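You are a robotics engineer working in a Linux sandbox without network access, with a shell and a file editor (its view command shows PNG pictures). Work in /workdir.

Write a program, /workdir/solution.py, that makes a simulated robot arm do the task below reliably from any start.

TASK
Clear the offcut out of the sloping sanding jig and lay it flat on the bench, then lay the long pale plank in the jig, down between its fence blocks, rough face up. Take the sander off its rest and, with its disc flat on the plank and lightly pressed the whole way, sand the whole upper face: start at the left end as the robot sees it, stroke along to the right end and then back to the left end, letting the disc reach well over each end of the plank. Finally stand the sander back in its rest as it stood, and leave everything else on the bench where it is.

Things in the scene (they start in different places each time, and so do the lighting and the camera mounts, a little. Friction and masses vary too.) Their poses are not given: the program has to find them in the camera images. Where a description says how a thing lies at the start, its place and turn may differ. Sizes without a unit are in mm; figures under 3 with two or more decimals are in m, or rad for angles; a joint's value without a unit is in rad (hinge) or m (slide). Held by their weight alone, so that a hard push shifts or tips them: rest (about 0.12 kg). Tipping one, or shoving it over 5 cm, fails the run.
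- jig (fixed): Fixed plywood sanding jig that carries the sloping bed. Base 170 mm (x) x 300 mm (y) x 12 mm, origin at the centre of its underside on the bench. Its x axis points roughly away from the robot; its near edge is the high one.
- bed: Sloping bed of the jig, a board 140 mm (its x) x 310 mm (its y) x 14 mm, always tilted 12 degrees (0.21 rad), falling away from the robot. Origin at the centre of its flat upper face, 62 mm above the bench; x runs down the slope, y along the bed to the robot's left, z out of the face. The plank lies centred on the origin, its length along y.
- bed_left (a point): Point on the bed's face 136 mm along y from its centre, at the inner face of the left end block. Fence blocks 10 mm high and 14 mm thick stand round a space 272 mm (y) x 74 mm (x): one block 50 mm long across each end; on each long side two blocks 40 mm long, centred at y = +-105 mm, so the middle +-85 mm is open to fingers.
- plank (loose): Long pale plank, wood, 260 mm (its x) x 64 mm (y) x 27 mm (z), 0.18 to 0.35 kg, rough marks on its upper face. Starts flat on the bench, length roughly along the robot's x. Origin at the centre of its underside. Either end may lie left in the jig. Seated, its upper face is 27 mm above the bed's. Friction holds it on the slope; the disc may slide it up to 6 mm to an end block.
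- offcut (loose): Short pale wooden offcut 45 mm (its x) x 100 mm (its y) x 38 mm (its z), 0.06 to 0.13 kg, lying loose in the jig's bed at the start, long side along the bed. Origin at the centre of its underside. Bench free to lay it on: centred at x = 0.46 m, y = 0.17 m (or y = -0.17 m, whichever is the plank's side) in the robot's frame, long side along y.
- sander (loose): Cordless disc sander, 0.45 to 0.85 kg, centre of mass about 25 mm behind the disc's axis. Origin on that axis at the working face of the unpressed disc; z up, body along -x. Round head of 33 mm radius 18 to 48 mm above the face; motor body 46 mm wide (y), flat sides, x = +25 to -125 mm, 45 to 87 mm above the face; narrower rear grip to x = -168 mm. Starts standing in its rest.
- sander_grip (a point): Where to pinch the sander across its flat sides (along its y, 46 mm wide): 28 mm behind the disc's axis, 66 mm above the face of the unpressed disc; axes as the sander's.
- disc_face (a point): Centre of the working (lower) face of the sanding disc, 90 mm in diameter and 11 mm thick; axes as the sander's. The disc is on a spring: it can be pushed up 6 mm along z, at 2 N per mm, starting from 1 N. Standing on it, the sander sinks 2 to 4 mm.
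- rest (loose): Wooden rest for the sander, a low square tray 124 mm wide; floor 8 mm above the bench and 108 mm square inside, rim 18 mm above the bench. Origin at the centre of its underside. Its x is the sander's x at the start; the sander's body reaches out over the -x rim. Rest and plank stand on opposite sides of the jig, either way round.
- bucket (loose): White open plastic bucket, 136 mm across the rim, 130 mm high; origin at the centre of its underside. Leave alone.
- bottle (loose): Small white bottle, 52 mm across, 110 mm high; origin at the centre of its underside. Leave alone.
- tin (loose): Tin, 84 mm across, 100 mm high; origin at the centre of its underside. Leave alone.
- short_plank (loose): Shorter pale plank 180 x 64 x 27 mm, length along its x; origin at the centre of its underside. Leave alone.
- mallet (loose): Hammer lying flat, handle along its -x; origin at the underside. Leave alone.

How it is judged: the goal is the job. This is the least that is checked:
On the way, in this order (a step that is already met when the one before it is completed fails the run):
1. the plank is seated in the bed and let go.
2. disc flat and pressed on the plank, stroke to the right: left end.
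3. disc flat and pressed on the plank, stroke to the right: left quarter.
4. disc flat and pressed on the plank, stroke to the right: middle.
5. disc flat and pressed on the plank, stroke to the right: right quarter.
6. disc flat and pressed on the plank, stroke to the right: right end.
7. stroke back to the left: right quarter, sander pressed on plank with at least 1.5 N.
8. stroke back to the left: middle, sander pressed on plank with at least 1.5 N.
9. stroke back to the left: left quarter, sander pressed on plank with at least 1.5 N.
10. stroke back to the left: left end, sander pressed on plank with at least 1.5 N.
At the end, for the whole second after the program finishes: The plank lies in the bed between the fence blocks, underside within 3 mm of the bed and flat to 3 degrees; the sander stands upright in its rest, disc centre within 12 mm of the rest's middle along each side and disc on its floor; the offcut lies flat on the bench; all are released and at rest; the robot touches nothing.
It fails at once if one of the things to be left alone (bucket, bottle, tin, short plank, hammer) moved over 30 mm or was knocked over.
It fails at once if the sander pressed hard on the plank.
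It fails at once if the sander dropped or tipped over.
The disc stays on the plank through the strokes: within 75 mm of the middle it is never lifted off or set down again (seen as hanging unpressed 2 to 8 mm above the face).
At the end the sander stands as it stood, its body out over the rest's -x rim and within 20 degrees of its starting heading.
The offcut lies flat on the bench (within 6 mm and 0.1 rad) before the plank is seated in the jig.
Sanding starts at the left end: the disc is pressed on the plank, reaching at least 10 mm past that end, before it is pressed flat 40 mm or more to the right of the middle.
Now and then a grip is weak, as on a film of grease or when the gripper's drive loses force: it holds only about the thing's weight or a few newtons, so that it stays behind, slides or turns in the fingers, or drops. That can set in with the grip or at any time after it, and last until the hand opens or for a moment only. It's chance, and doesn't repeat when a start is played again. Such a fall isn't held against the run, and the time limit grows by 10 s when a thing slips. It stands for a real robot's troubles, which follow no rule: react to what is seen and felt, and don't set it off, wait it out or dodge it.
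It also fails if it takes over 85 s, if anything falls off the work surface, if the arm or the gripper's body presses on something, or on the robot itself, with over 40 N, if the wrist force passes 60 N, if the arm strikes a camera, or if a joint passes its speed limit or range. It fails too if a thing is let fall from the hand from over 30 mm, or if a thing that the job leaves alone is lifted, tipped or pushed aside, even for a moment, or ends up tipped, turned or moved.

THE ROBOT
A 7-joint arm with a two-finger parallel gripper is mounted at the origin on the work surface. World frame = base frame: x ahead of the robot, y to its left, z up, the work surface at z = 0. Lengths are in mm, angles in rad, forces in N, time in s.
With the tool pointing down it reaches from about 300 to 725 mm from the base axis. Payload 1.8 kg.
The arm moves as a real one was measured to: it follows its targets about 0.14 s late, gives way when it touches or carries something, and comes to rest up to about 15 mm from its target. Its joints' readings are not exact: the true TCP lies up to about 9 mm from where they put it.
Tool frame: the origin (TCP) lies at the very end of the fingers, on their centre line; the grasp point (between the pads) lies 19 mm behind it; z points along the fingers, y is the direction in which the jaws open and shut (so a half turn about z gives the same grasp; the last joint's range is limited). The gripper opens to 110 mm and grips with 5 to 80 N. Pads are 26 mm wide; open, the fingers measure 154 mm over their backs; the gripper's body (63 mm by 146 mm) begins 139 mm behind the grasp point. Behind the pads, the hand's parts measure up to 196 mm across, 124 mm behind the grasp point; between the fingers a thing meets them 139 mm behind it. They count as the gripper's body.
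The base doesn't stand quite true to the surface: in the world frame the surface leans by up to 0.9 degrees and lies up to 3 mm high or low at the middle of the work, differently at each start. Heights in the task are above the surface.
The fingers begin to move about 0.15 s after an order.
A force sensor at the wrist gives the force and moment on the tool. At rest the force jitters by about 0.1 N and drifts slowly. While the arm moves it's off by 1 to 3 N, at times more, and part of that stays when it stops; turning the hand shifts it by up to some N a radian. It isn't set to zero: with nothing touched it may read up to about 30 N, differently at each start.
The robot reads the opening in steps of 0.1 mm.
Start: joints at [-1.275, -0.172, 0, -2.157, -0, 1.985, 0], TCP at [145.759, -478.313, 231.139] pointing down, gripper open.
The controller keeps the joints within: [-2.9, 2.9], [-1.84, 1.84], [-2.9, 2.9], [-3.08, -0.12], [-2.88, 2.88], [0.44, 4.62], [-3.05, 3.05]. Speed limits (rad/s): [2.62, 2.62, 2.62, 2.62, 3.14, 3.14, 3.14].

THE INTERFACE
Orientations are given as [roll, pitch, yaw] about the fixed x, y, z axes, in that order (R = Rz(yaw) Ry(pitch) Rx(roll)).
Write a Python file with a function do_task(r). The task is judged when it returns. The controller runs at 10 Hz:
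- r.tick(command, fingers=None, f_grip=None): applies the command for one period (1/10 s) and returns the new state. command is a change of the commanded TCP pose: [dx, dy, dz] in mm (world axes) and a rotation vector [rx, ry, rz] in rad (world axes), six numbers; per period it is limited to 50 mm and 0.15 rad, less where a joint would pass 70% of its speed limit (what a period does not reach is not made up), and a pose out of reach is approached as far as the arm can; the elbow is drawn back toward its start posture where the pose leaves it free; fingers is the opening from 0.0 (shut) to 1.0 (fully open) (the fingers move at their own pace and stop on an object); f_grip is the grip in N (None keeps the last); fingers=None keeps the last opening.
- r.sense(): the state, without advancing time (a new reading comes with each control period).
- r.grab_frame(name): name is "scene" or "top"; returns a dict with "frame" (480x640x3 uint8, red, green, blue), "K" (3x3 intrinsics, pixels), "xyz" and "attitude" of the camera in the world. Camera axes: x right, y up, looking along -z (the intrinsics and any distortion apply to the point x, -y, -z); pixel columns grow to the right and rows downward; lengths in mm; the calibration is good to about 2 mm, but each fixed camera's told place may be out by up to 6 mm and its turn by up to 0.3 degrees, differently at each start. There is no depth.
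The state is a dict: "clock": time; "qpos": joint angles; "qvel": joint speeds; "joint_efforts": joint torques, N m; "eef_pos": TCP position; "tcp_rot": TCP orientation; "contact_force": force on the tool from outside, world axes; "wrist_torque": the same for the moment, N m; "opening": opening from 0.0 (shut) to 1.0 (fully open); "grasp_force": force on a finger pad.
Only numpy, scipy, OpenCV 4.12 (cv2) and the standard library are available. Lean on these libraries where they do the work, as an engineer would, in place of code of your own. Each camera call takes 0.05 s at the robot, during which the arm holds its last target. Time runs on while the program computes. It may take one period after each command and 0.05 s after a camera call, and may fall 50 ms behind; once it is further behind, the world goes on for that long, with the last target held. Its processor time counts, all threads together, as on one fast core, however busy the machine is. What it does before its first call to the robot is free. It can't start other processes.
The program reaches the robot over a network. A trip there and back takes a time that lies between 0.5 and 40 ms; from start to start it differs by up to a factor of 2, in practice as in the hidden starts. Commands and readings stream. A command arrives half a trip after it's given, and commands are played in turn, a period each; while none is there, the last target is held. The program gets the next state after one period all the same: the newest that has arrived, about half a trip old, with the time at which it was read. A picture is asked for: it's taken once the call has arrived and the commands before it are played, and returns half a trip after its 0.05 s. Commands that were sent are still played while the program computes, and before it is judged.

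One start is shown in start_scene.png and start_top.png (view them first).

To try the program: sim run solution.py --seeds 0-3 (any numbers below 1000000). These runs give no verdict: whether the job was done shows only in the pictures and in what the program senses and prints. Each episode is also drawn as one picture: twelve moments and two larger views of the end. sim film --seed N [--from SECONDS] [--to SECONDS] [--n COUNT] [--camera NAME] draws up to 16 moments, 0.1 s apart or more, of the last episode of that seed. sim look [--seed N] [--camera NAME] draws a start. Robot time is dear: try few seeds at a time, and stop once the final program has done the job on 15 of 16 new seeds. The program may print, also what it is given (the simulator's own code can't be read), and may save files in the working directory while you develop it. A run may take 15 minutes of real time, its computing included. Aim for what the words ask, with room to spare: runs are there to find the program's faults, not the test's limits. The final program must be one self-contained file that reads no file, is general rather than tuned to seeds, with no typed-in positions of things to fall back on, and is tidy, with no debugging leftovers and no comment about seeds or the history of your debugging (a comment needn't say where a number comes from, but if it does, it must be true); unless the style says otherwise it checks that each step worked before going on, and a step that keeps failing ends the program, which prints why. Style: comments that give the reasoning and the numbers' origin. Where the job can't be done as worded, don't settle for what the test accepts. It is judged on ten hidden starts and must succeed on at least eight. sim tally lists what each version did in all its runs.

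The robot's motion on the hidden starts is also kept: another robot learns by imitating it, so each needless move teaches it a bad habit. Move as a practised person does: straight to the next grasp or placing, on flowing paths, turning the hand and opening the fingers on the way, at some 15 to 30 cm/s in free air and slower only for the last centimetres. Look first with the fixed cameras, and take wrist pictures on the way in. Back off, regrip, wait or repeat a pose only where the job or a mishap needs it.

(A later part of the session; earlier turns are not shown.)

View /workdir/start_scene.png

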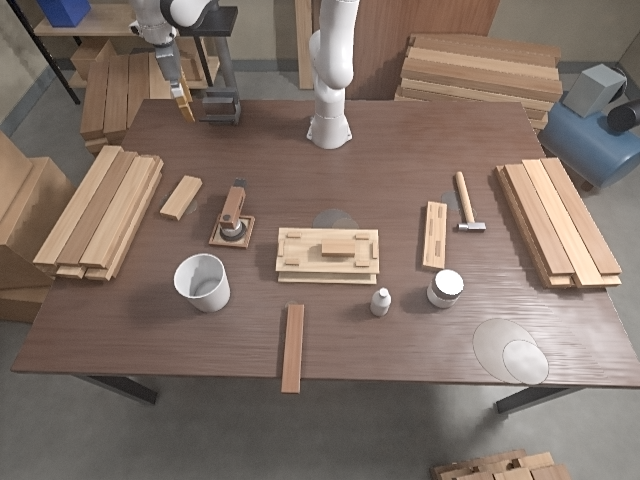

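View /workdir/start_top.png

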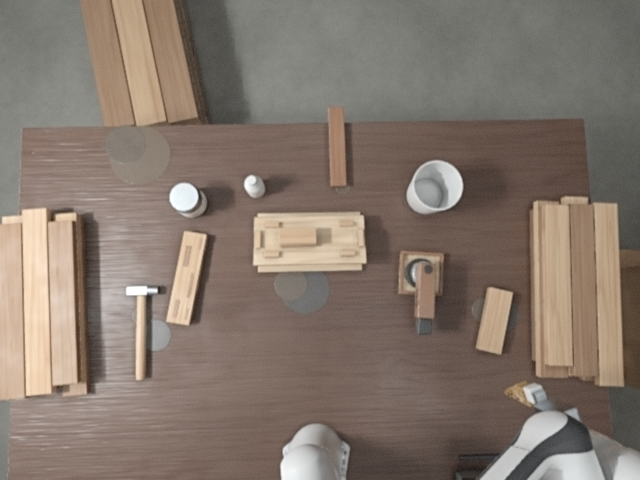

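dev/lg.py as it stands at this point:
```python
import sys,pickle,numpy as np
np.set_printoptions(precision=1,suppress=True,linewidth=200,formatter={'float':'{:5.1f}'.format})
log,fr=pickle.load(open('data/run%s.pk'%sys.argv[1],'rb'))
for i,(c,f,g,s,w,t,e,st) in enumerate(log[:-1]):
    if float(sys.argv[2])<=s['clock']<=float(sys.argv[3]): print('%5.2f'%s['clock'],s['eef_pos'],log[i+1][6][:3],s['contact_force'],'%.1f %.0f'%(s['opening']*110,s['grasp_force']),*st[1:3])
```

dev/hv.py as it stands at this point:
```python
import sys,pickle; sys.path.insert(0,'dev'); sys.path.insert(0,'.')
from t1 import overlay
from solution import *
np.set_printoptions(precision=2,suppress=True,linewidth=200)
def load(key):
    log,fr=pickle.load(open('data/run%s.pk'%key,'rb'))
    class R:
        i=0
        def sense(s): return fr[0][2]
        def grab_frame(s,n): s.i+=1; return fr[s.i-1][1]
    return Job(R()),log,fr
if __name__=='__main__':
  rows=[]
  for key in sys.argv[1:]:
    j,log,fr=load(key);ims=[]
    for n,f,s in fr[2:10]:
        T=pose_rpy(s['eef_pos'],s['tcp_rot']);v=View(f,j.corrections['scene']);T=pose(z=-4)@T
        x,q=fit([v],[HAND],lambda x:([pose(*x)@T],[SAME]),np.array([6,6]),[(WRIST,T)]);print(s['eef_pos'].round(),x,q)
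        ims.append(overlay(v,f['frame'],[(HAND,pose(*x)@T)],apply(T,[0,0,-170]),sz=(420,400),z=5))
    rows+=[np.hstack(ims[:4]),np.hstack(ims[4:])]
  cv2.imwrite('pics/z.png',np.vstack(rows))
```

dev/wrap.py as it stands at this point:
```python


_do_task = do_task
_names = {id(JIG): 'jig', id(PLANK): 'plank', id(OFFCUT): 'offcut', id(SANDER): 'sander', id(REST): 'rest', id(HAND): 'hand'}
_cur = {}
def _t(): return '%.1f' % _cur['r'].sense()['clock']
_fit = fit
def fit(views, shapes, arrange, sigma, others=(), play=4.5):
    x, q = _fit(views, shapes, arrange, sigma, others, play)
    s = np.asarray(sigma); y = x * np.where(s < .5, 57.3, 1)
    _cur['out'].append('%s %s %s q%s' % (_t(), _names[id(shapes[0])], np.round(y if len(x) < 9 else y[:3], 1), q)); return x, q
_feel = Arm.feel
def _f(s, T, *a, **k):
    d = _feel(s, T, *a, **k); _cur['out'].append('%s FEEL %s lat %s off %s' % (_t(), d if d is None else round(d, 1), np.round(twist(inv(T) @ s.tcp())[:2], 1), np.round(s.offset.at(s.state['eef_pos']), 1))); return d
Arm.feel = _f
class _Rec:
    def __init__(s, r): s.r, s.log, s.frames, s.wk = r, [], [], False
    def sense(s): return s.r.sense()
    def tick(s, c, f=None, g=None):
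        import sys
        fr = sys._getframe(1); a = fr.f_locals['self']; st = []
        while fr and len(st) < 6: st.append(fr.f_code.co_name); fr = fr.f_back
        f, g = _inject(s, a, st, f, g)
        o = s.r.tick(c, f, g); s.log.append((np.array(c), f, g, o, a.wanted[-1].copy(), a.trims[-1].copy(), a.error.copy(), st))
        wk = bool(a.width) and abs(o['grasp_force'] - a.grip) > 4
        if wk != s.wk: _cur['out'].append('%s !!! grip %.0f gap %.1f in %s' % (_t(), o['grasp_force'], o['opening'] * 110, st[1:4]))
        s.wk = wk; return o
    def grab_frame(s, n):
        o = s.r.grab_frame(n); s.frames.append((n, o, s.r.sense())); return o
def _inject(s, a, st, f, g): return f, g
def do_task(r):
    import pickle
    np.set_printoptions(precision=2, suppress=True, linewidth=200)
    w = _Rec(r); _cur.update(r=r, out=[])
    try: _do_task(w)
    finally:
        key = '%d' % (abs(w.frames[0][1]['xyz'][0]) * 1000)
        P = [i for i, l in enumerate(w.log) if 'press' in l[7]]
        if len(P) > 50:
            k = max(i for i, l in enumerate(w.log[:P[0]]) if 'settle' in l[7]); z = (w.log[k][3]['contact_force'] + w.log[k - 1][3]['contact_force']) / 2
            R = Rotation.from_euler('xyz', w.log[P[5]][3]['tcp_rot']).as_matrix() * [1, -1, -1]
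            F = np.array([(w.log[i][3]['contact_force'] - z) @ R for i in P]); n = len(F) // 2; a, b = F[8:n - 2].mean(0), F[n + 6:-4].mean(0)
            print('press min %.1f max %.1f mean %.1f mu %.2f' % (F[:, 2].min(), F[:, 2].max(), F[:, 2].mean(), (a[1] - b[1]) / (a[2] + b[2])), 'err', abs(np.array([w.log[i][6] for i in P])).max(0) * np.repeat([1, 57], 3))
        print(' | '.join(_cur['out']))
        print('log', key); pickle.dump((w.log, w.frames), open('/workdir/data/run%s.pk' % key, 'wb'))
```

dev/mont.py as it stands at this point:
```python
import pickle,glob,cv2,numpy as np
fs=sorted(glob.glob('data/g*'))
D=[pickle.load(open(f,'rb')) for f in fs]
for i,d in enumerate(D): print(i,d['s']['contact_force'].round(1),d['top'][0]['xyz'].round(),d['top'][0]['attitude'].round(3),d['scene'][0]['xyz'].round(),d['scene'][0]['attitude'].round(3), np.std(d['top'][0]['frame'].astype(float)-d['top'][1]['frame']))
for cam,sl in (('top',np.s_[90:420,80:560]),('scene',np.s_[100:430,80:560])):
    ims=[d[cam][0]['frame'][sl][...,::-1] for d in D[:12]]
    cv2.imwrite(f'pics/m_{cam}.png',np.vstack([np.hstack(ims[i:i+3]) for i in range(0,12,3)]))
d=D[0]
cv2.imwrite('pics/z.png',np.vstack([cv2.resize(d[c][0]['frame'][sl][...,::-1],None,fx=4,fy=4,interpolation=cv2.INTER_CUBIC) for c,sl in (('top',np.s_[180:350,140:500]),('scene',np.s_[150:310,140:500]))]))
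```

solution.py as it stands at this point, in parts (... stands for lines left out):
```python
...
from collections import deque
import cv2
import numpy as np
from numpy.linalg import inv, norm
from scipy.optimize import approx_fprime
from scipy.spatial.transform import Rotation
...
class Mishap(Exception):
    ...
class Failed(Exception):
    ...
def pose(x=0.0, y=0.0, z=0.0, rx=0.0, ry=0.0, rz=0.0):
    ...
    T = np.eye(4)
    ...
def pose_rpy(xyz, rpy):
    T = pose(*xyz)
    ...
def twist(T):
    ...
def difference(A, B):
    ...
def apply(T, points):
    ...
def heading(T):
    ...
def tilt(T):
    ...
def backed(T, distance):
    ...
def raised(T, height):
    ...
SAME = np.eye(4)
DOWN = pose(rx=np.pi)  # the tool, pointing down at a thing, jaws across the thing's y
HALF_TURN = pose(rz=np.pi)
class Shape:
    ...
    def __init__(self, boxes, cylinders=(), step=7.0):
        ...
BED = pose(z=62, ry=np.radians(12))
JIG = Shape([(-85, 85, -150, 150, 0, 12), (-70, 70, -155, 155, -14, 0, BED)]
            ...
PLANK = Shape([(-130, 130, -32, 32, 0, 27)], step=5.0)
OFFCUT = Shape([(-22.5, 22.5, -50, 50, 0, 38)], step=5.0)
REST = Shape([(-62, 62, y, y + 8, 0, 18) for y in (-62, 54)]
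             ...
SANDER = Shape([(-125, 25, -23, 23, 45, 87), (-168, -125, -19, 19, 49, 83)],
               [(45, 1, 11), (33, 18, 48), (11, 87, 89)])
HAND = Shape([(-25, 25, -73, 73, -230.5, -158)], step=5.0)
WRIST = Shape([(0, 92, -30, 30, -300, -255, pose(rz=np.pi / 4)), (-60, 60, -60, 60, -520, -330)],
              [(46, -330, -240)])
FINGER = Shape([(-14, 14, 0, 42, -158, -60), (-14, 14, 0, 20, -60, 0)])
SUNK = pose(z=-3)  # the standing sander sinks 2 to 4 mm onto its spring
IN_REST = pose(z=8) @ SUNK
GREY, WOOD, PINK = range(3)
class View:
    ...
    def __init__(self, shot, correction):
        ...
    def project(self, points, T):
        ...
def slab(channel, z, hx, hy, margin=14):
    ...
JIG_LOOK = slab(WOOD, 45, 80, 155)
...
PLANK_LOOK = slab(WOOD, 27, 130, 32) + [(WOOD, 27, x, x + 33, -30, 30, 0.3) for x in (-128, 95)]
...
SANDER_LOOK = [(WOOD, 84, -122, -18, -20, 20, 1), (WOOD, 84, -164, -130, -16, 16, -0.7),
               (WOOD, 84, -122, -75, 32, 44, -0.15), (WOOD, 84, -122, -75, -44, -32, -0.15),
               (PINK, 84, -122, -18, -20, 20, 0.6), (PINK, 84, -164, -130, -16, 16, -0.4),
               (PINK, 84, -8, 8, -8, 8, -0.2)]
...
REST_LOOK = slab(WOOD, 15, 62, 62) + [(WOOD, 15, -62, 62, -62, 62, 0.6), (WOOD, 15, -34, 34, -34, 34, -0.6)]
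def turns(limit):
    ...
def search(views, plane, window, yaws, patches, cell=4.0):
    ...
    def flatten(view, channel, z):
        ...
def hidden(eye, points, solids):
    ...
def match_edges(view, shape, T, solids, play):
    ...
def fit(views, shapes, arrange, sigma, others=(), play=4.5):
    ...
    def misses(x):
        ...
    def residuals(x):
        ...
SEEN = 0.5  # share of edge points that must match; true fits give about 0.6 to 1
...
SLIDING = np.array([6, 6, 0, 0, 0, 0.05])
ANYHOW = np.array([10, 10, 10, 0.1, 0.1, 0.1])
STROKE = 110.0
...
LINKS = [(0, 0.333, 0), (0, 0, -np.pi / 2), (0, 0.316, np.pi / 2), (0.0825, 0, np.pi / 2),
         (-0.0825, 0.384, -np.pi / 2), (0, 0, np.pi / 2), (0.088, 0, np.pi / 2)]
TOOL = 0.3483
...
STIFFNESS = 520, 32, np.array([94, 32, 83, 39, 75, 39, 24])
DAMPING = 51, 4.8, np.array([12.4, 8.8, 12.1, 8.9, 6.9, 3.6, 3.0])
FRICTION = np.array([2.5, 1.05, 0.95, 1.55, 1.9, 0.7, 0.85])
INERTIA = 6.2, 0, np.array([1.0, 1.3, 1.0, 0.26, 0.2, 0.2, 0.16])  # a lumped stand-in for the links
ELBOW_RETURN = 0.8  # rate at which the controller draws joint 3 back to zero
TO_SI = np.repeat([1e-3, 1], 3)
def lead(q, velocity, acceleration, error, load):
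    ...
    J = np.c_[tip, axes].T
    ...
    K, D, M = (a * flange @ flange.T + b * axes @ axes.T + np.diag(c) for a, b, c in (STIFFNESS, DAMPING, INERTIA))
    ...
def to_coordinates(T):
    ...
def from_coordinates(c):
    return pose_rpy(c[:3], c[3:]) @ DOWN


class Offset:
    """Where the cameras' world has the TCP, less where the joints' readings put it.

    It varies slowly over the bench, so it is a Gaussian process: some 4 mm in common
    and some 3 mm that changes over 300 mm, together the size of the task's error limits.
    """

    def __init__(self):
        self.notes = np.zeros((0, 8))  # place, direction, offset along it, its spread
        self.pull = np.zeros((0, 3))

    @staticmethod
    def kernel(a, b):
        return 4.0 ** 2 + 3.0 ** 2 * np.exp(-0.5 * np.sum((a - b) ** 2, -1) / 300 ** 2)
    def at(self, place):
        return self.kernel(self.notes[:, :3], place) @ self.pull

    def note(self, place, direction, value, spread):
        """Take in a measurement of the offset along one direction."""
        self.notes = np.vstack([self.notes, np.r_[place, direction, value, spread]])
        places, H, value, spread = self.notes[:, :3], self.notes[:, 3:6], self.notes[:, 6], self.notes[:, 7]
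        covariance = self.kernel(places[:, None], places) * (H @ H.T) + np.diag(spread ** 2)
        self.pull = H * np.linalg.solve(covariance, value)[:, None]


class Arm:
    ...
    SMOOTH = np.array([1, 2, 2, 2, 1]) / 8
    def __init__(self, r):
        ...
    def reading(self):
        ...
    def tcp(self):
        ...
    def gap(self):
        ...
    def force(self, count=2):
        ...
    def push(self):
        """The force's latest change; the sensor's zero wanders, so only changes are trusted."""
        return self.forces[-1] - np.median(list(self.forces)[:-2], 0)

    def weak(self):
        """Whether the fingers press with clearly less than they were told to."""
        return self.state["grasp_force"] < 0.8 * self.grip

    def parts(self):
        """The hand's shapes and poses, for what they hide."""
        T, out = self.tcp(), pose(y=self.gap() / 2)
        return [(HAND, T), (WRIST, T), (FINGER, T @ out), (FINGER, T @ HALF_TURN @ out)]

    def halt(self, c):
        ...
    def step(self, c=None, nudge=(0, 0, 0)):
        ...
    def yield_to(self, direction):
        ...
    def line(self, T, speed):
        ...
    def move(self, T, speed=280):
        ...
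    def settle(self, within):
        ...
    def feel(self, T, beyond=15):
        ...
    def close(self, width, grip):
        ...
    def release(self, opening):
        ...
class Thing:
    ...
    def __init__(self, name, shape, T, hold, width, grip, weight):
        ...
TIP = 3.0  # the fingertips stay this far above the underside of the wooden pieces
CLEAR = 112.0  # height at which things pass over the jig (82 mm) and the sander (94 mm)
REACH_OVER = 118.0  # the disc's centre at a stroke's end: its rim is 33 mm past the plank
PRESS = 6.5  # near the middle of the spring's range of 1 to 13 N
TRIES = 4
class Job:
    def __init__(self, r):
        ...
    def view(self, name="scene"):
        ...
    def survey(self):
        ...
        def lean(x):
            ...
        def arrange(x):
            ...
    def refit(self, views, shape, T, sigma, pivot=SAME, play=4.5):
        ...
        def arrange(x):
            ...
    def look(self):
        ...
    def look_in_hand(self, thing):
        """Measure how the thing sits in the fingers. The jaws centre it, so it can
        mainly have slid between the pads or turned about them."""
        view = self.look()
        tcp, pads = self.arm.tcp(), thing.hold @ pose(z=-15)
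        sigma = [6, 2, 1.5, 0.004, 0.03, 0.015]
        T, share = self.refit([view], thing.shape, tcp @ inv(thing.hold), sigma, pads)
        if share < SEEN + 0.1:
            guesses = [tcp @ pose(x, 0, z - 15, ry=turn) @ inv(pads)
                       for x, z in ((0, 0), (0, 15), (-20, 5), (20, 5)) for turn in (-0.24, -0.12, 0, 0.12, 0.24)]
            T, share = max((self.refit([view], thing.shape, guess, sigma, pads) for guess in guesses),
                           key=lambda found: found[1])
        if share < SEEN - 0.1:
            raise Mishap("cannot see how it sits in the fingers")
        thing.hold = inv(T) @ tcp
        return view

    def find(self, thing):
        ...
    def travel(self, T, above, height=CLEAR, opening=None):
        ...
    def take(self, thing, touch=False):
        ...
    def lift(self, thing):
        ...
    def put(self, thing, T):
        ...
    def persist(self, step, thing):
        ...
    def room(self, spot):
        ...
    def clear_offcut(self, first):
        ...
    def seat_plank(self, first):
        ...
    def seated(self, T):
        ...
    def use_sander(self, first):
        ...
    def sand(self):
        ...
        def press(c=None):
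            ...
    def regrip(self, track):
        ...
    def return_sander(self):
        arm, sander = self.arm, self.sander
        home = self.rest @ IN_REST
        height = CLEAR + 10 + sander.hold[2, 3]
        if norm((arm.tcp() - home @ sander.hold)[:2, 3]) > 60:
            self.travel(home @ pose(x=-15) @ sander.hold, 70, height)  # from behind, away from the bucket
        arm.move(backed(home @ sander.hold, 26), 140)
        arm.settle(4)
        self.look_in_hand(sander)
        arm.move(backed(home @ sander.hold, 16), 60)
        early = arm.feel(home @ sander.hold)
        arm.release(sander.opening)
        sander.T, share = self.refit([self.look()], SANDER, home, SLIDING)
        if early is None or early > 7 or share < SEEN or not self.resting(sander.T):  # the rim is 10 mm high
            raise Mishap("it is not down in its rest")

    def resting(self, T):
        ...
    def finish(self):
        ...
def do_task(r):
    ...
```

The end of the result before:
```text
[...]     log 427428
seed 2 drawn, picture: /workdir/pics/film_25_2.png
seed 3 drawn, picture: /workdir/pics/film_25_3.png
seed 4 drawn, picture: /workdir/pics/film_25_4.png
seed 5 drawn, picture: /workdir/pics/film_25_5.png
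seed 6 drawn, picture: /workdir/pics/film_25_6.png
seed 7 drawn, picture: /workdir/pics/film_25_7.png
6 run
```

```bash
cd /workdir; python dev/lg.py 445119 19 24.5; echo; python dev/lg.py 489672 4.2 7.2; sim film --seed 3 --from 19.5 --to 35 --n 16
```

View /workdir/pics/film_25_3.png

```text
19.05 [404.8 281.0  86.9] [ -2.3   3.5  -1.2] [  1.7   0.6   0.1] 70.0 0 move take
19.15 [404.3 282.2  76.6] [ -1.8   2.3  -0.8] [  2.6   0.4  -1.1] 70.0 0 settle take
19.25 [403.7 282.8  68.5] [ -1.1   1.7   0.2] [  2.0  -0.6   0.3] 70.0 0 settle take
19.35 [403.5 283.2  63.6] [ -0.8   1.3   1.0] [  1.4  -0.5  -0.2] 70.0 0 settle take
19.45 [403.6 283.6  61.5] [ -0.9   0.9   0.7] [  1.7  -0.1  -0.2] 70.0 0 settle take
19.55 [403.7 283.6  61.3] [ -1.0   0.9  -0.2] [  2.3  -0.1  -0.1] 70.0 0 close take
19.65 [403.5 283.8  61.3] [ -0.8   0.6  -0.5] [  2.1  -0.1   0.5] 65.2 0 close take
19.75 [403.6 284.5  61.4] [ -0.9  -0.1  -0.6] [  1.7  -0.0   0.4] 43.4 80 close take
19.85 [403.5 284.5  61.3] [ -0.8  -0.0  -0.5] [  1.8   0.1   0.4] 43.4 80 close take
20.02 [403.5 284.5  61.3] [ -0.8  -0.1  -0.5] [  1.9   0.7   0.4] 43.4 80 lift take
20.12 [403.7 284.7  62.2] [ -1.0  -0.2  -0.8] [  0.5  -0.2  -1.9] 43.4 80 lift take
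20.22 [403.5 284.6  64.2] [ -0.8  -0.2  -0.7] [  1.6   1.1  -5.3] 43.4 80 lift take
20.32 [402.8 283.5  66.1] [ -0.1   0.9   1.6] [  1.4   0.8  -8.7] 43.4 80 lift take
20.42 [401.7 281.2  68.4] [  1.1   3.3   5.6] [  1.6  -0.8  -9.6] 43.4 80 lift take
20.52 [401.9 280.4  73.7] [  0.9   4.1   8.1] [  1.4  -1.1  -7.2] 42.6 78 lift take
20.62 [403.6 281.7  82.9] [ -0.6   2.8   7.4] [  2.2  -0.1  -9.4] 42.1 80 move sand
20.72 [404.7 283.6  95.4] [ -2.0   0.9   4.2] [  0.7  -0.6  -9.6] 42.1 80 move sand
20.82 [404.0 284.7 111.5] [ -2.4  -0.4   0.1] [  2.5  -0.2  -9.0] 42.1 80 move sand
20.92 [400.7 284.0 130.1] [ -1.6  -0.2  -2.8] [  2.2   0.8  -6.4] 42.1 80 move travel
21.02 [397.4 281.1 148.3] [ -0.6   0.9  -3.0] [ -0.4   1.8  -8.5] 42.1 80 move travel
21.12 [398.7 275.0 162.7] [ -0.2   1.9  -0.6] [ -0.0   1.5  -6.4] 42.1 80 move travel
21.22 [406.8 265.0 172.4] [ -0.8   2.6   1.9] [  0.8   2.1  -7.3] 42.1 80 move travel
21.32 [420.6 252.2 179.0] [ -0.7   1.9   2.2] [  0.5   1.5  -8.6] 42.1 80 move travel
21.42 [439.1 237.5 183.0] [ -0.6   0.1   1.1] [  0.8   1.7  -6.7] 42.1 80 move travel
21.52 [459.8 221.1 185.8] [ -1.1  -1.1  -0.1] [  2.2   2.2  -7.5] 42.1 80 move travel
21.62 [480.9 203.2 187.6] [ -1.9  -0.8  -0.5] [  1.8   0.3  -8.1] 42.1 80 move travel
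21.72 [501.7 184.0 188.6] [ -2.6   0.9   0.1] [  2.2   0.1  -5.4] 42.1 80 move travel
21.82 [521.9 164.8 189.3] [ -2.7   2.5   0.9] [  2.3  -1.3  -7.2] 42.1 80 move travel
21.92 [541.7 147.4 190.2] [ -2.2   2.3   1.5] [  1.3   1.2  -8.2] 42.1 80 move travel
22.02 [561.6 131.2 191.7] [ -1.9   0.9   1.6] [  2.0   1.0  -8.9] 42.1 80 move travel
22.12 [580.1 116.0 192.3] [ -1.7  -0.4   1.5] [  3.4  -2.1  -7.6] 42.1 80 move travel
22.22 [593.9 102.9 190.0] [ -1.1  -0.4   1.3] [  3.4  -1.0  -8.3] 42.1 80 settle sand
22.32 [601.6  93.0 184.6] [ -0.0   0.6   1.0] [  2.3  -0.6  -7.6] 42.1 80 settle sand
22.42 [602.4  87.7 178.3] [  2.7   1.4   0.4] [  2.2  -1.4  -7.8] 42.1 80 settle sand
22.52 [601.1  86.7 172.8] [  3.9   1.3  -0.4] [  1.8  -0.4  -8.2] 42.1 80 settle sand
22.62 [600.9  87.5 169.4] [  3.3   0.4  -0.7] [  2.4   0.0  -7.9] 42.1 80 settle sand
22.79 [601.2  89.1 167.3] [  2.9  -1.1   0.6] [  2.3   0.4  -7.9] 42.1 80 feel _f
22.89 [601.4  89.4 166.9] [  2.6  -1.4   0.7] [  1.7   0.4  -8.0] 42.1 80 feel _f
22.99 [601.9  89.2 166.9] [  1.9  -1.2   0.1] [  2.0  -0.0  -8.0] 42.1 80 feel _f
23.09 [603.4  88.6 166.6] [  0.1  -0.6  -1.0] [  2.1   0.3  -7.7] 42.1 80 feel _f
23.19 [604.3  88.1 164.5] [ -1.5  -0.0  -0.9] [  2.6   0.0  -7.4] 42.1 80 feel _f
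23.29 [603.4  88.0 160.6] [ -1.3   0.1   0.4] [  2.6  -0.2  -7.8] 42.1 80 feel _f
23.39 [601.4  88.6 156.7] [ -0.0  -0.3   1.6] [  2.4  -0.7  -4.8] 42.1 80 feel _f
23.49 [601.8  89.2 155.9] [  0.0   0.0   0.0] [  2.3  -0.5  -3.5] 42.1 80 feel _f
23.59 [602.7  89.9 156.1] [ -2.1  -1.5   0.1] [  2.7  -0.4  -4.3] 42.1 80 press sand
23.69 [602.4  90.0 155.7] [ -1.9  -1.6   0.2] [  3.2  -0.6  -3.9] 42.1 80 press sand
23.79 [602.3  90.0 155.6] [ -2.1  -1.4  -0.0] [  3.3  -0.2  -3.7] 42.1 80 press sand
23.89 [602.2  90.1 155.5] [ -2.3  -1.4  -0.0] [  3.8   0.1  -3.2] 42.1 80 press sand
23.99 [602.0  90.2 155.2] [ -2.4  -1.3   0.2] [  3.8  -0.0  -2.8] 42.1 80 press sand
24.09 [601.8  89.9 155.0] [ -2.4  -1.5   0.3] [  3.9   1.3  -2.5] 42.1 80 press sand
24.19 [601.6  88.8 154.7] [ -2.3  -2.7   0.5] [  3.4   2.1  -1.6] 42.1 80 press sand
24.29 [601.7  84.7 154.3] [ -2.2  -3.4   0.9] [  3.2   2.5  -0.9] 42.1 80 press sand
24.39 [602.0  76.9 154.3] [ -2.4  -2.7   0.7] [  3.4   2.0  -1.2] 42.1 80 press sand
24.49 [602.1  66.7 154.5] [ -2.3  -1.3   0.5] [  2.6   1.7  -0.5] 42.1 80 press sand

 4.22 [594.8  -6.8  69.4] [ -0.0   2.1   0.9] [ -2.0   5.8   1.1] 64.2 0 close take
 4.32 [595.1  -5.4  69.4] [ -0.2   0.7   1.6] [ -2.4   5.4   1.5] 43.0 40 close take
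 4.42 [595.4  -5.0  69.3] [ -0.4   0.3   2.2] [ -2.4   5.7   1.5] 43.0 40 close take
 4.58 [595.4  -4.9  69.4] [ -0.4   0.1   2.3] [ -2.1   5.7   0.3] 43.9 19 lift take
 4.68 [595.4  -4.4  69.6] [ -0.4  -0.3   2.1] [ -2.8   5.7  -0.3] 43.9 19 feel _f
 4.78 [595.2  -4.3  69.5] [ -0.2  -0.4   2.0] [ -2.0   6.0   1.8] 43.9 19 feel _f
 4.88 [595.1  -4.4  69.5] [ -0.1  -0.4   1.4] [ -1.9   6.4   0.6] 43.9 19 feel _f
 4.98 [595.1  -4.5  69.5] [  0.0  -0.3   0.5] [ -2.2   6.1   0.8] 43.9 19 feel _f
 5.08 [595.1  -4.5  69.5] [  0.0  -0.4  -0.3] [ -2.4   6.0   1.4] 43.9 19 feel _f
 5.18 [595.1  -4.5  69.5] [  0.0  -0.4  -0.9] [ -2.6   6.1   1.7] 43.9 19 feel _f
 5.28 [595.2  -4.6  69.4] [ -0.0  -0.4  -1.1] [ -2.6   6.2   2.4] 43.9 19 release take
 5.38 [595.2  -4.7  69.2] [ -0.0  -0.2  -0.9] [ -2.6   6.1   1.2] 48.7 0 release take
 5.48 [595.0  -5.4  68.9] [  0.1   0.5  -0.6] [ -3.0   6.0   2.8] 66.2 1 release take
 5.58 [594.9  -5.5  68.7] [  0.2   0.5  -0.4] [ -3.1   6.0   3.6] 68.6 1 release persist
 5.75 [595.0  -5.3  68.9] [  0.2   0.4  -0.6] [ -3.5   5.9   2.9] 68.9 1 move take
 5.85 [595.0  -5.2  69.0] [  0.1   0.5  -0.5] [ -3.4   5.3   2.3] 68.9 1 settle take
 5.95 [595.0  -5.0  69.3] [ -0.1   1.0  -0.0] [ -2.4   5.8   1.4] 68.9 0 settle take
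 6.05 [595.1  -4.4  69.4] [ -0.3   1.4   0.7] [ -2.4   5.6   1.3] 69.1 0 settle take
 6.15 [595.2  -3.0  69.7] [ -0.6   0.9   1.3] [ -2.6   6.1   0.7] 69.1 0 settle take
 6.25 [595.3  -1.2  69.9] [ -0.8  -0.2   1.7] [ -2.4   6.3   1.2] 69.1 0 close take
 6.35 [595.4  -0.3  70.3] [ -1.0  -0.8   1.6] [ -2.4   6.4   0.6] 64.2 0 close take
 6.45 [595.6  -0.4  70.8] [ -1.2  -0.7   1.1] [ -2.7   6.0  -0.4] 42.8 40 close take
 6.55 [595.5  -1.0  70.7] [ -1.1  -0.1   1.2] [ -2.7   5.7  -0.3] 42.8 40 close take
 6.72 [595.5  -1.9  70.7] [ -1.1   0.8   1.1] [ -2.4   6.1  -0.5] 42.8 40 lift take
 6.82 [595.8  -2.2  71.5] [ -1.3   1.1   1.0] [ -2.1   6.0  -0.5] 42.8 40 lift take
 6.92 [596.0  -2.1  73.9] [ -0.8   1.0   0.9] [ -2.6   5.4  -0.8] 42.8 40 lift take
 7.02 [596.4  -1.4  79.2] [ -0.1   0.2   0.4] [ -2.9   6.1  -0.8] 42.8 40 lift take
 7.12 [598.1  -0.7  87.2] [ -0.0  -0.5  -0.4] [ -3.0   7.0  -0.6] 42.8 40 lift take
picture: /workdir/pics/part_0_3.png
```

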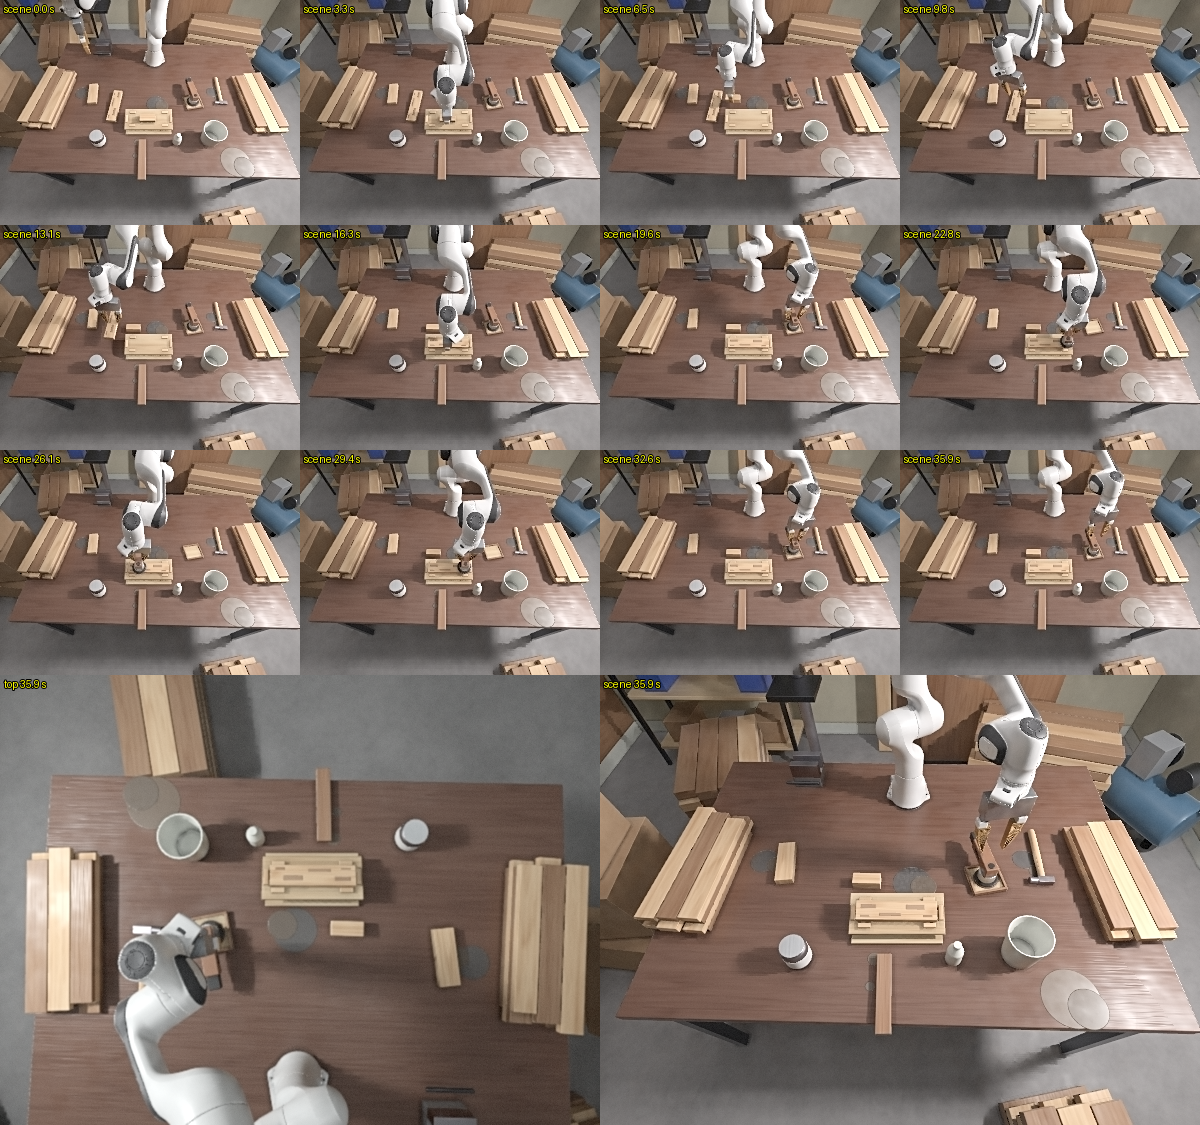

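```bash
cd /workdir; python - <<'E'
s=open('solution.py').read()
def rep(a,b):
    global s
    assert s.count(a)==1,(s.count(a),a)
    s=s.replace(a,b)
rep('''    def parts(self):''','''    def slipped(self):
        """Whether the thing has moved on the soft pads: a firm grip keeps its gap to 0.2 mm."""
        return abs(self.gap() - self.width) > 0.6

    def parts(self):''')
rep('''        sigma = [6, 2, 1.5, 0.004, 0.03, 0.015]
''','''        sigma = [6, 2, 8, 0.004, 0.1, 0.015] if self.arm.slipped() else [6, 2, 1.5, 0.004, 0.03, 0.015]
''')
rep('''    It varies slowly over the bench, so it is a Gaussian process: some 4 mm in common
    and some 3 mm that changes over 300 mm, together the size of the task's error limits.
    """
''','''    It varies slowly over the bench, so it is a Gaussian process: some 4 mm in common
    and some 3 mm that changes over 300 mm, together the size of the task's error limits.
    """

    USUAL = np.array([-3.0, 0.0, -4.0])  # about what touches and sightings have shown on average
''')
rep("return self.kernel(self.notes[:, :3], place) @ self.pull","return self.USUAL + self.kernel(self.notes[:, :3], place) @ self.pull")
rep("np.linalg.solve(covariance, value)","np.linalg.solve(covariance, value - H @ self.USUAL)")
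rep('''        if early is None or early > 7 or share < SEEN or not self.resting(sander.T):  # the rim is 10 mm high
''','''        # Stopping well short means that it slid down in the fingers or, if off centre, met the 10 mm rim.
        on_rim = early is not None and early > 7 and abs(apply(inv(home), sander.T[:3, 3])).max() > 6
        if on_rim or share < SEEN or not self.resting(sander.T):
''')
open('solution.py','w').write(s)
s=open('dev/wrap.py').read()
s=s.replace("        wk = bool(a.width) and abs(o['grasp_force'] - a.grip) > 4","        if getattr(s, 'fake', 0) and f == 0: o = dict(o, grasp_force=20.)\n        else: s.fake = 0\n        wk = bool(a.width) and (abs(o['grasp_force'] - a.grip) > 4 or abs(o['opening'] * 110 - a.width) > .4)")
s=s.replace("def _inject(s, a, st, f, g): return f, g",'''_PLAN = {}
def _inject(s, a, st, f, g):
    p = _PLAN.get('%d' % (abs(s.frames[0][1]['xyz'][0]) * 1000))
    if not p: return f, g
    kind, grip, n = p
    if a.width and a.grip == grip and (kind != 'back' or 'return_sander' in st): s.n = getattr(s, 'n', 0) + 1
    if getattr(s, 'n', 0) == n and not hasattr(s, 'left'):
        _cur['out'].append('%s INJECT %s at %s' % (_t(), kind, a.state['eef_pos'].round()))
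        s.left = 3 * (kind != 'weak'); s.fake = kind == 'weak'; s.w = a.width + 5
    if getattr(s, 'left', 0): s.left -= 1; return s.w / 110, g
    return f, g''')
open('dev/wrap.py','w').write(s)
E
cat solution.py dev/wrap.py > dev/try.py; echo "_PLAN={'427428':('weak',80,62),'447407':('drop',60,17),'451372':('drop',40,12),'449576':('drop',80,2)}" >> dev/try.py; sim run dev/try.py --seeds 2,4,5,7
```

```text
seed 2: stopped at 17.05 s: the program stopped with an error, or used up its computing time (17.05 s, 0.12 s of it while the program computed)
  peaks (forces smoothed over 0.04 s; joint_speed as a share of its limit): {'wrist_N': 7.84, 'joint_speed': 0.41}
  printed:
    Traceback (most recent call last):
      File "/workdir/dev/try.py", line 998, in do_task
        try: _do_task(w)
             ~~~~~~~~^^^
      File "/workdir/dev/try.py", line 946, in do_task
        job.persist(job.seat_plank, job.plank)
        ~~~~~~~~~~~^^^^^^^^^^^^^^^^^^^^^^^^^^^
      File "/workdir/dev/try.py", line 751, in persist
        self.find(thing)
        ~~~~~~~~~^^^^^^^
      File "/workdir/dev/try.py", line 658, in find
        T, _ = search(views, plane, (x - 150, x + 150, y - 150, y + 150),
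               ~~~~~~^^^^^^^^^^^^^^^^^^^^^^^^^^^^^^^^^^^^^^^^^^^^^^^^^^^^
      File "/workdir/dev/try.py", line 204, in search
        scores = sum(cv2.matchTemplate(flat[key], kernels[key], cv2.TM_CCORR) for key in flat)
      File "/workdir/dev/try.py", line 204, in <genexpr>
        scores = sum(cv2.matchTemplate(flat[key], kernels[key], cv2.TM_CCORR) for key in flat)
                     ~~~~~~~~~~~~~~~~~^^^^^^^^^^^^^^^^^^^^^^^^^^^^^^^^^^^^^^^
    cv2.error: OpenCV(4.12.0) /io/opencv/modules/imgproc/src/templmatch.cpp:1168: error: (-215:Assertion failed) (depth == CV_8U || depth == CV_32F) && type == _templ.type() && _img.dims() <= 2 in function 'matchTemplate'
    
    14.4 s, plank: it slipped out of the fingers
    0.3 jig [ 0.6  0.4 -0. ] q[0.76 0.76 0.8  0.71] | 3.9 FEEL -1.3 lat [ 0.5 -0.8] off [-3.  0. -4.] | 4.5 hand [1.1 0.7] q[0.75] | 7.4 FEEL -1.1 lat [ 0.7 -1.4] off [-1.9  0.5 -3.1] | 7.8 hand [ 1.  -0.6] q[0.8] | 7.8 offcut [ 0.5 -0.4  0.5] q[0.91] | 7.8 jig [-0.  -0.2  0.1] q[0.75] | 11.5 FEEL -0.0 lat [ 0.3 -0.3] off [-1.5  0.  -3.6] | 12.2 hand [-0.  -0.5] q[0.73] | 13.8 INJECT drop at [508. 212. 116.] | 14.0 !!! grip 5 gap 63.4 in ['move', 'travel', 'seat_plank'] | 14.5 !!! grip 0 gap 4.4 in ['release', 'persist', 'do_task'] | 15.0 hand [-1.   0.6] q[0.83] | 15.0 plank [-14.2   9.7   2.1] q[0.18]
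    log 447407
seed 4: stopped at 8.60 s: the program stopped with an error, or used up its computing time (8.6 s, 0.15 s of it while the program computed)
  peaks (forces smoothed over 0.04 s; joint_speed as a share of its limit): {'wrist_N': 6.24, 'joint_speed': 0.45}
  printed:
    Traceback (most recent call last):
      File "/workdir/dev/try.py", line 998, in do_task
        try: _do_task(w)
             ~~~~~~~~^^^
      File "/workdir/dev/try.py", line 945, in do_task
        job.persist(job.clear_offcut, job.offcut)
        ~~~~~~~~~~~^^^^^^^^^^^^^^^^^^^^^^^^^^^^^^
      File "/workdir/dev/try.py", line 751, in persist
        self.find(thing)
        ~~~~~~~~~^^^^^^^
      File "/workdir/dev/try.py", line 658, in find
        T, _ = search(views, plane, (x - 150, x + 150, y - 150, y + 150),
               ~~~~~~^^^^^^^^^^^^^^^^^^^^^^^^^^^^^^^^^^^^^^^^^^^^^^^^^^^^
      File "/workdir/dev/try.py", line 204, in search
        scores = sum(cv2.matchTemplate(flat[key], kernels[key], cv2.TM_CCORR) for key in flat)
      File "/workdir/dev/try.py", line 204, in <genexpr>
        scores = sum(cv2.matchTemplate(flat[key], kernels[key], cv2.TM_CCORR) for key in flat)
                     ~~~~~~~~~~~~~~~~~^^^^^^^^^^^^^^^^^^^^^^^^^^^^^^^^^^^^^^^
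    cv2.error: OpenCV(4.12.0) /io/opencv/modules/imgproc/src/templmatch.cpp:1168: error: (-215:Assertion failed) (depth == CV_8U || depth == CV_32F) && type == _templ.type() && _img.dims() <= 2 in function 'matchTemplate'
    
    6.3 s, offcut: it slipped out of the fingers
    0.3 jig [1.  0.2 0.1] q[0.81 0.77 0.85 0.73] | 3.9 FEEL 3.2 lat [ 2.  -0.5] off [-3.  0. -4.] | 4.6 hand [-3.3 -1. ] q[0.73] | 5.7 INJECT drop at [583.  43. 126.] | 5.9 !!! grip 1 gap 44.9 in ['move', 'travel', 'put'] | 6.4 !!! grip 0 gap 1.6 in ['release', 'persist', 'do_task'] | 6.7 hand [ 0.4 -2. ] q[0.77] | 6.7 offcut [ 4.9 -0.  -0.1] q[0.1]
    log 451372
seed 5: ran (41.13 s, 0.14 s of it while the program computed)
  peaks (forces smoothed over 0.04 s; joint_speed as a share of its limit): {'wrist_N': 8.17, 'joint_speed': 0.47}
  printed:
    22.4 s, sander: the grip is weak
    done
    press min 4.6 max 7.7 mean 6.4 mu 0.22 err [2.66 4.37 1.77 0.39 0.34 0.23]
    0.3 jig [ 0.6  0.6 -0. ] q[0.75 0.69 0.86 0.76] | 4.0 FEEL -0.8 lat [-0.5 -0.9] off [-3.  0. -4.] | 4.7 hand [-0.7 -3.3] q[0.84] | 7.6 FEEL -1.0 lat [ 0.8 -1.4] off [-3.4 -2.7 -3.3] | 7.9 hand [ 2.4 -0.2] q[0.83] | 7.9 offcut [ 0.2 -2.9 -0.3] q[0.96] | 7.9 jig [ 0.  -0.1  0.1] q[0.71] | 11.7 FEEL -0.9 lat [ 0.7 -0.1] off [-2.  -2.4 -4.4] | 12.4 hand [-1.9 -1.7] q[0.77] | 15.8 hand [0.7 0.2] q[0.92] | 15.8 plank [-0.3  1.1  0.1 -0.   0.1  0.1] q[0.8] | 17.0 FEEL -0.2 lat [-1.7 -0.5] off [-2.8 -3.  -3.4] | 17.4 hand [ 0.1 -0.1] q[0.79] | 17.4 plank [-1.2  0.5  0.5] q[0.83] | 21.4 hand [-3.4  0.7] q[0.74] | 21.4 INJECT drop at [ 521. -322.   60.] | 21.6 !!! grip 6 gap 45.5 in ['lift', 'take', 'use_sander'] | 22.1 !!! grip 80 gap 43.3 in ['feel', '_f', 'lift'] | 22.1 FEEL 8.2 lat [2.3 0.8] off [-5.1 -1.8 -2.1] | 22.6 hand [0.6 0.9] q[0.76] | 22.6 sander [ 0.5  1.8 -0.6] q[0.78] | 23.7 hand [-1.1 -0.5] q[0.82] | 27.0 hand [ 2.7 -0.6] q[0.86] | 27.0 sander [-0.4  0.9  0.1 -0.  -2.  -0.2] q[0.73] | 27.0 rest [-0.2  0.3  3. ] q[0.88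] | 28.1 FEEL -1.8 lat [2.4 1.5] off [-1.6 -3.5 -4.3] | 37.4 hand [0.4 0.8] q[0.84] | 37.4 sander [ 2.9 -2.3  0.5  0.  -1.6 -0.4] q[0.74] | 38.6 FEEL 1.7 lat [1.  0.5] off [-5.1 -1.4 -2.2] | 39.0 hand [0.5 0.8] q[0.82] | 39.0 sander [ 1.1  0.4 -1.7] q[0.77] | 39.8 plank [ 0.  -0.2 -0.1] q[0.86] | 39.8 sander [ 0.6 -0.1  0.2] q[0.78]
    log 449576
seed 7: ran (39.04 s, 0.14 s of it while the program computed)
  peaks (forces smoothed over 0.04 s; joint_speed as a share of its limit): {'wrist_N': 7.61, 'joint_speed': 0.48}
  printed:
    26.3 s, sander: gripping it afresh
    done
    press min 4.5 max 8.5 mean 6.7 mu 0.19 err [3.09 4.54 1.95 0.45 0.41 0.22]
    0.3 jig [ 1.2  0.3 -0.2] q[0.78 0.9  0.71 0.73] | 4.0 FEEL 2.0 lat [ 2.  -0.9] off [-3.  0. -4.] | 4.7 hand [-1.8 -3. ] q[0.78] | 7.4 FEEL -1.2 lat [0.1 0.1] off [-4.8 -2.5 -5.6] | 7.7 hand [-0.7 -0.9] q[0.87] | 7.7 offcut [-2.  -0.7 -1.5] q[0.71] | 7.7 jig [ 0.  -0.2  0.1] q[0.72] | 11.1 FEEL 1.6 lat [ 0.3 -0.4] off [-5.1 -3.1 -5.3] | 11.8 hand [-1.4 -1.2] q[0.89] | 14.9 hand [-0.4 -0.4] q[0.85] | 14.9 plank [-0.1  1.7 -0.1  0.  -0.1  0.1] q[0.88] | 16.1 FEEL 0.3 lat [-1.5 -0.1] off [-5.3 -3.1 -5.6] | 16.5 hand [-0.5 -0.3] q[0.87] | 16.5 plank [-0.2 -0.1  0.4] q[0.81] | 20.1 hand [-1.5  1.8] q[0.72] | 23.5 hand [ 0.5 -1.3] q[0.65] | 23.5 sander [ 1.8  0.7  0.2 -0.   0.8 -0. ] q[0.74] | 23.5 rest [-3.9 -1.5 -2.3] q[0.8] | 24.6 FEEL -0.2 lat [2.8 1.5] off [-5.6 -4.  -6.1] | 26.2 INJECT weak at [579.  58. 155.] | 26.3 !!! grip 20 gap 43.4 in ['press', 'sand', 'use_sander'] | 26.4 !!! grip 80 gap 43.4 in ['move', 'regrip', 'sand'] | 27.2 hand [-0.5 -0.5] q[0.8] | 27.2 sander [10.5 -4.3 -2.4] q[0.78] | 27.3 !!! grip 76 gap 45.0 in ['press', 'sand', 'use_sander'] | 35.4 hand [ 0.5 -0. ] q[0.64] | 35.4 sander [ 0.3  0.1  0.   0.  -1.2 -0.4] q[0.74] | 36.5 FEEL 1.8 lat [ 1.1 -0.3] off [-6.  -1.2 -5.1] | 36.6 !!! grip 76 gap 45.2 in ['release', 'return_sander', 'use_sander'] | 36.9 hand [-0.6  0.8] q[0.61] | 36.9 sander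 [ 0.4 -0.2 -0. ] q[0.73] | 37.7 plank [-0.1 -0.2  0.1] q[0.79] | 37.7 sander [ 0.1  0.8 -2.3] q[0.7]
    log 427428
seed 2 drawn, picture: /workdir/pics/film_29_2.png
seed 4 drawn, picture: /workdir/pics/film_29_4.png
seed 5 drawn, picture: /workdir/pics/film_29_5.png
seed 7 drawn, picture: /workdir/pics/film_29_7.png
4 run
```

```bash
cd /workdir; sed -i 's/cv2.matchTemplate(flat\[key\], kernels\[key\], cv2.TM_CCORR)/cv2.matchTemplate(flat[key], np.float32(kernels[key]), cv2.TM_CCORR)/' solution.py; python dev/lg.py 427428 26.1 28
cat > dev/fd.py <<'E'
import sys,time; sys.path.insert(0,'dev')
from hv import *
rows=[]
for a in sys.argv[1:]:
    key,name=a.split(':');j,log,fr=load(key);th=getattr(j,name)
    k=[i for i,f in enumerate(fr) if f[0]=='top'][1];j.r.i=k-1;j.arm.state=fr[k-1][2]
    class A(Arm):
        def move(s,*a):s.state=fr[k][2]
        def settle(s,*a):pass
    j.arm.__class__=A;of=j.refit;C=[]
    def rf(v,*a,**kw):
        T,q=of(v,*a,**kw)
        if len(v)>1:C.append(T);print('  ',twist(T),round(q,2))
        return T,q
    j.refit=rf;t=time.time()
    try:j.find(th)
    except Failed as e:print(e)
    print(name,twist(th.T),time.time()-t)
    rows.append(np.hstack([overlay(View(fr[i][1],j.corrections[fr[i][0]]),fr[i][1]['frame'],[(th.shape,th.T)],(th.T[:3,3]+fr[k-1][2]['eef_pos']*[1,1,0])/2,sz=(700,500),z=3) for i in (k,k+1)]))
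cv2.imwrite('pics/z.png',np.vstack(rows))
E
python dev/fd.py 447407:plank 451372:offcut
```

View /workdir/pics/z.png

```text
26.13 [579.9  67.5 155.6] [  0.0  -0.4   0.0] [  2.6  -3.7  -0.4] 43.4 80 press sand
26.23 [579.3  58.4 155.4] [ -0.1  -0.7   0.1] [  1.3  -3.1  -0.3] 43.4 80 press sand
26.33 [578.8  48.8 155.1] [ -0.3  -0.6   0.2] [  1.2  -2.1   1.4] 43.4 80 press sand
26.43 [578.3  39.6 155.0] [ -0.2   3.9   0.3] [  1.2  -4.7   0.8] 43.4 80 move regrip
26.53 [578.4  37.4 155.0] [ -0.0   6.3   0.2] [  1.5  -6.3   0.2] 46.5 0 regrip sand
26.63 [578.1  41.9 155.1] [  1.1   2.7  -0.1] [  1.1  -5.1   1.7] 56.6 0 regrip sand
26.73 [578.2  47.8 155.6] [  2.1  -2.1  -0.9] [  1.0  -4.8   0.1] 57.9 0 regrip sand
26.83 [578.7  51.6 156.2] [  2.7  -4.9  -1.9] [  0.5  -3.6   0.1] 58.0 0 close regrip
26.93 [579.4  51.9 156.6] [  2.9  -4.3  -2.5] [  1.2  -5.2   0.0] 55.0 1 close regrip
27.03 [580.3  49.8 156.6] [  2.2  -1.9  -2.6] [  1.4  -3.5  -0.1] 45.0 76 close regrip
27.13 [581.1  48.7 155.8] [  1.4  -0.8  -1.9] [  1.1  -3.8   1.2] 45.0 76 close regrip
27.31 [581.7  48.6 155.3] [  1.0  -0.7  -0.4] [  1.0  -3.9   2.0] 45.0 76 press sand
27.41 [581.7  48.4 155.3] [  0.8  -1.1  -0.9] [  1.5  -3.0   1.9] 45.0 76 press sand
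27.51 [581.8  46.9 155.3] [  0.2  -2.0  -1.3] [  1.5  -1.8   1.4] 45.0 76 press sand
27.61 [582.2  42.2 155.3] [ -0.9  -2.1  -1.1] [  1.9  -2.3   1.4] 45.0 76 press sand
27.71 [582.3  33.8 155.0] [ -2.2  -0.9  -0.7] [  2.4  -2.1   1.8] 45.0 76 press sand
27.81 [581.5  23.2 154.7] [ -2.8   0.8  -0.3] [  2.2  -2.8   1.9] 45.0 76 press sand
27.91 [580.3  12.6 154.9] [ -3.1   1.9  -0.2] [  2.6  -4.1   0.5] 45.0 76 press sand
   [570.   223.15   4.88   0.06  -0.01  -0.43] 0.93
   [569.97 223.21   4.86   0.07  -0.01  -0.43] 0.93
   [570.18 222.88   6.44   0.06  -0.01  -0.43] 0.94
   [569.98 223.2    4.9    0.07  -0.01  -0.43] 0.93
   [565.63 216.64  36.44   0.08   0.25  -0.36] 0.62
   [569.83 223.19   6.02   0.07  -0.    -0.43] 0.93
   [577.6  218.89   8.39   0.02  -0.05  -0.43] 0.83
   [570.   223.11   4.95   0.06  -0.01  -0.43] 0.93
   [610.15 196.29  33.61  -0.35  -0.09  -0.45] 0.49
   [595.81 203.78  25.96  -0.3   -0.06  -0.45] 0.49
   [532.36 194.99 196.25   0.23  -0.1   -0.43] 0.43
   [530.91 194.39 200.89   0.23  -0.07  -0.43] 0.46
   [567.09 169.61 232.86   0.25  -0.    -0.42] 0.4
   [567.23 175.94 208.63   0.24   0.01  -0.42] 0.47
   [570.19 219.64  31.87   0.12  -0.26  -0.45] 0.72
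   [570.14 223.33  12.06   0.09  -0.11  -0.43] 0.85
   [569.59 218.13  41.28   0.11  -0.32  -0.46] 0.72
   [570.53 223.05  14.32   0.12  -0.13  -0.44] 0.83
plank [569.97 223.21   4.86   0.07  -0.01  -0.43] 2.9280312061309814
   [502.85 105.49   1.75   0.02  -0.     0.18] 0.92
   [502.88 105.52   1.76   0.03  -0.     0.19] 0.92
   [493.7   92.43  92.82   0.02   0.16   0.19] 0.6
   [492.94  98.55  93.33   0.02   0.14   0.19] 0.6
   [493.86  92.37  93.15   0.02   0.15   0.19] 0.59
   [492.98  98.58  93.38   0.02   0.14   0.19] 0.6
offcut [502.88 105.52   1.76   0.03  -0.     0.19] 0.39388132095336914
```

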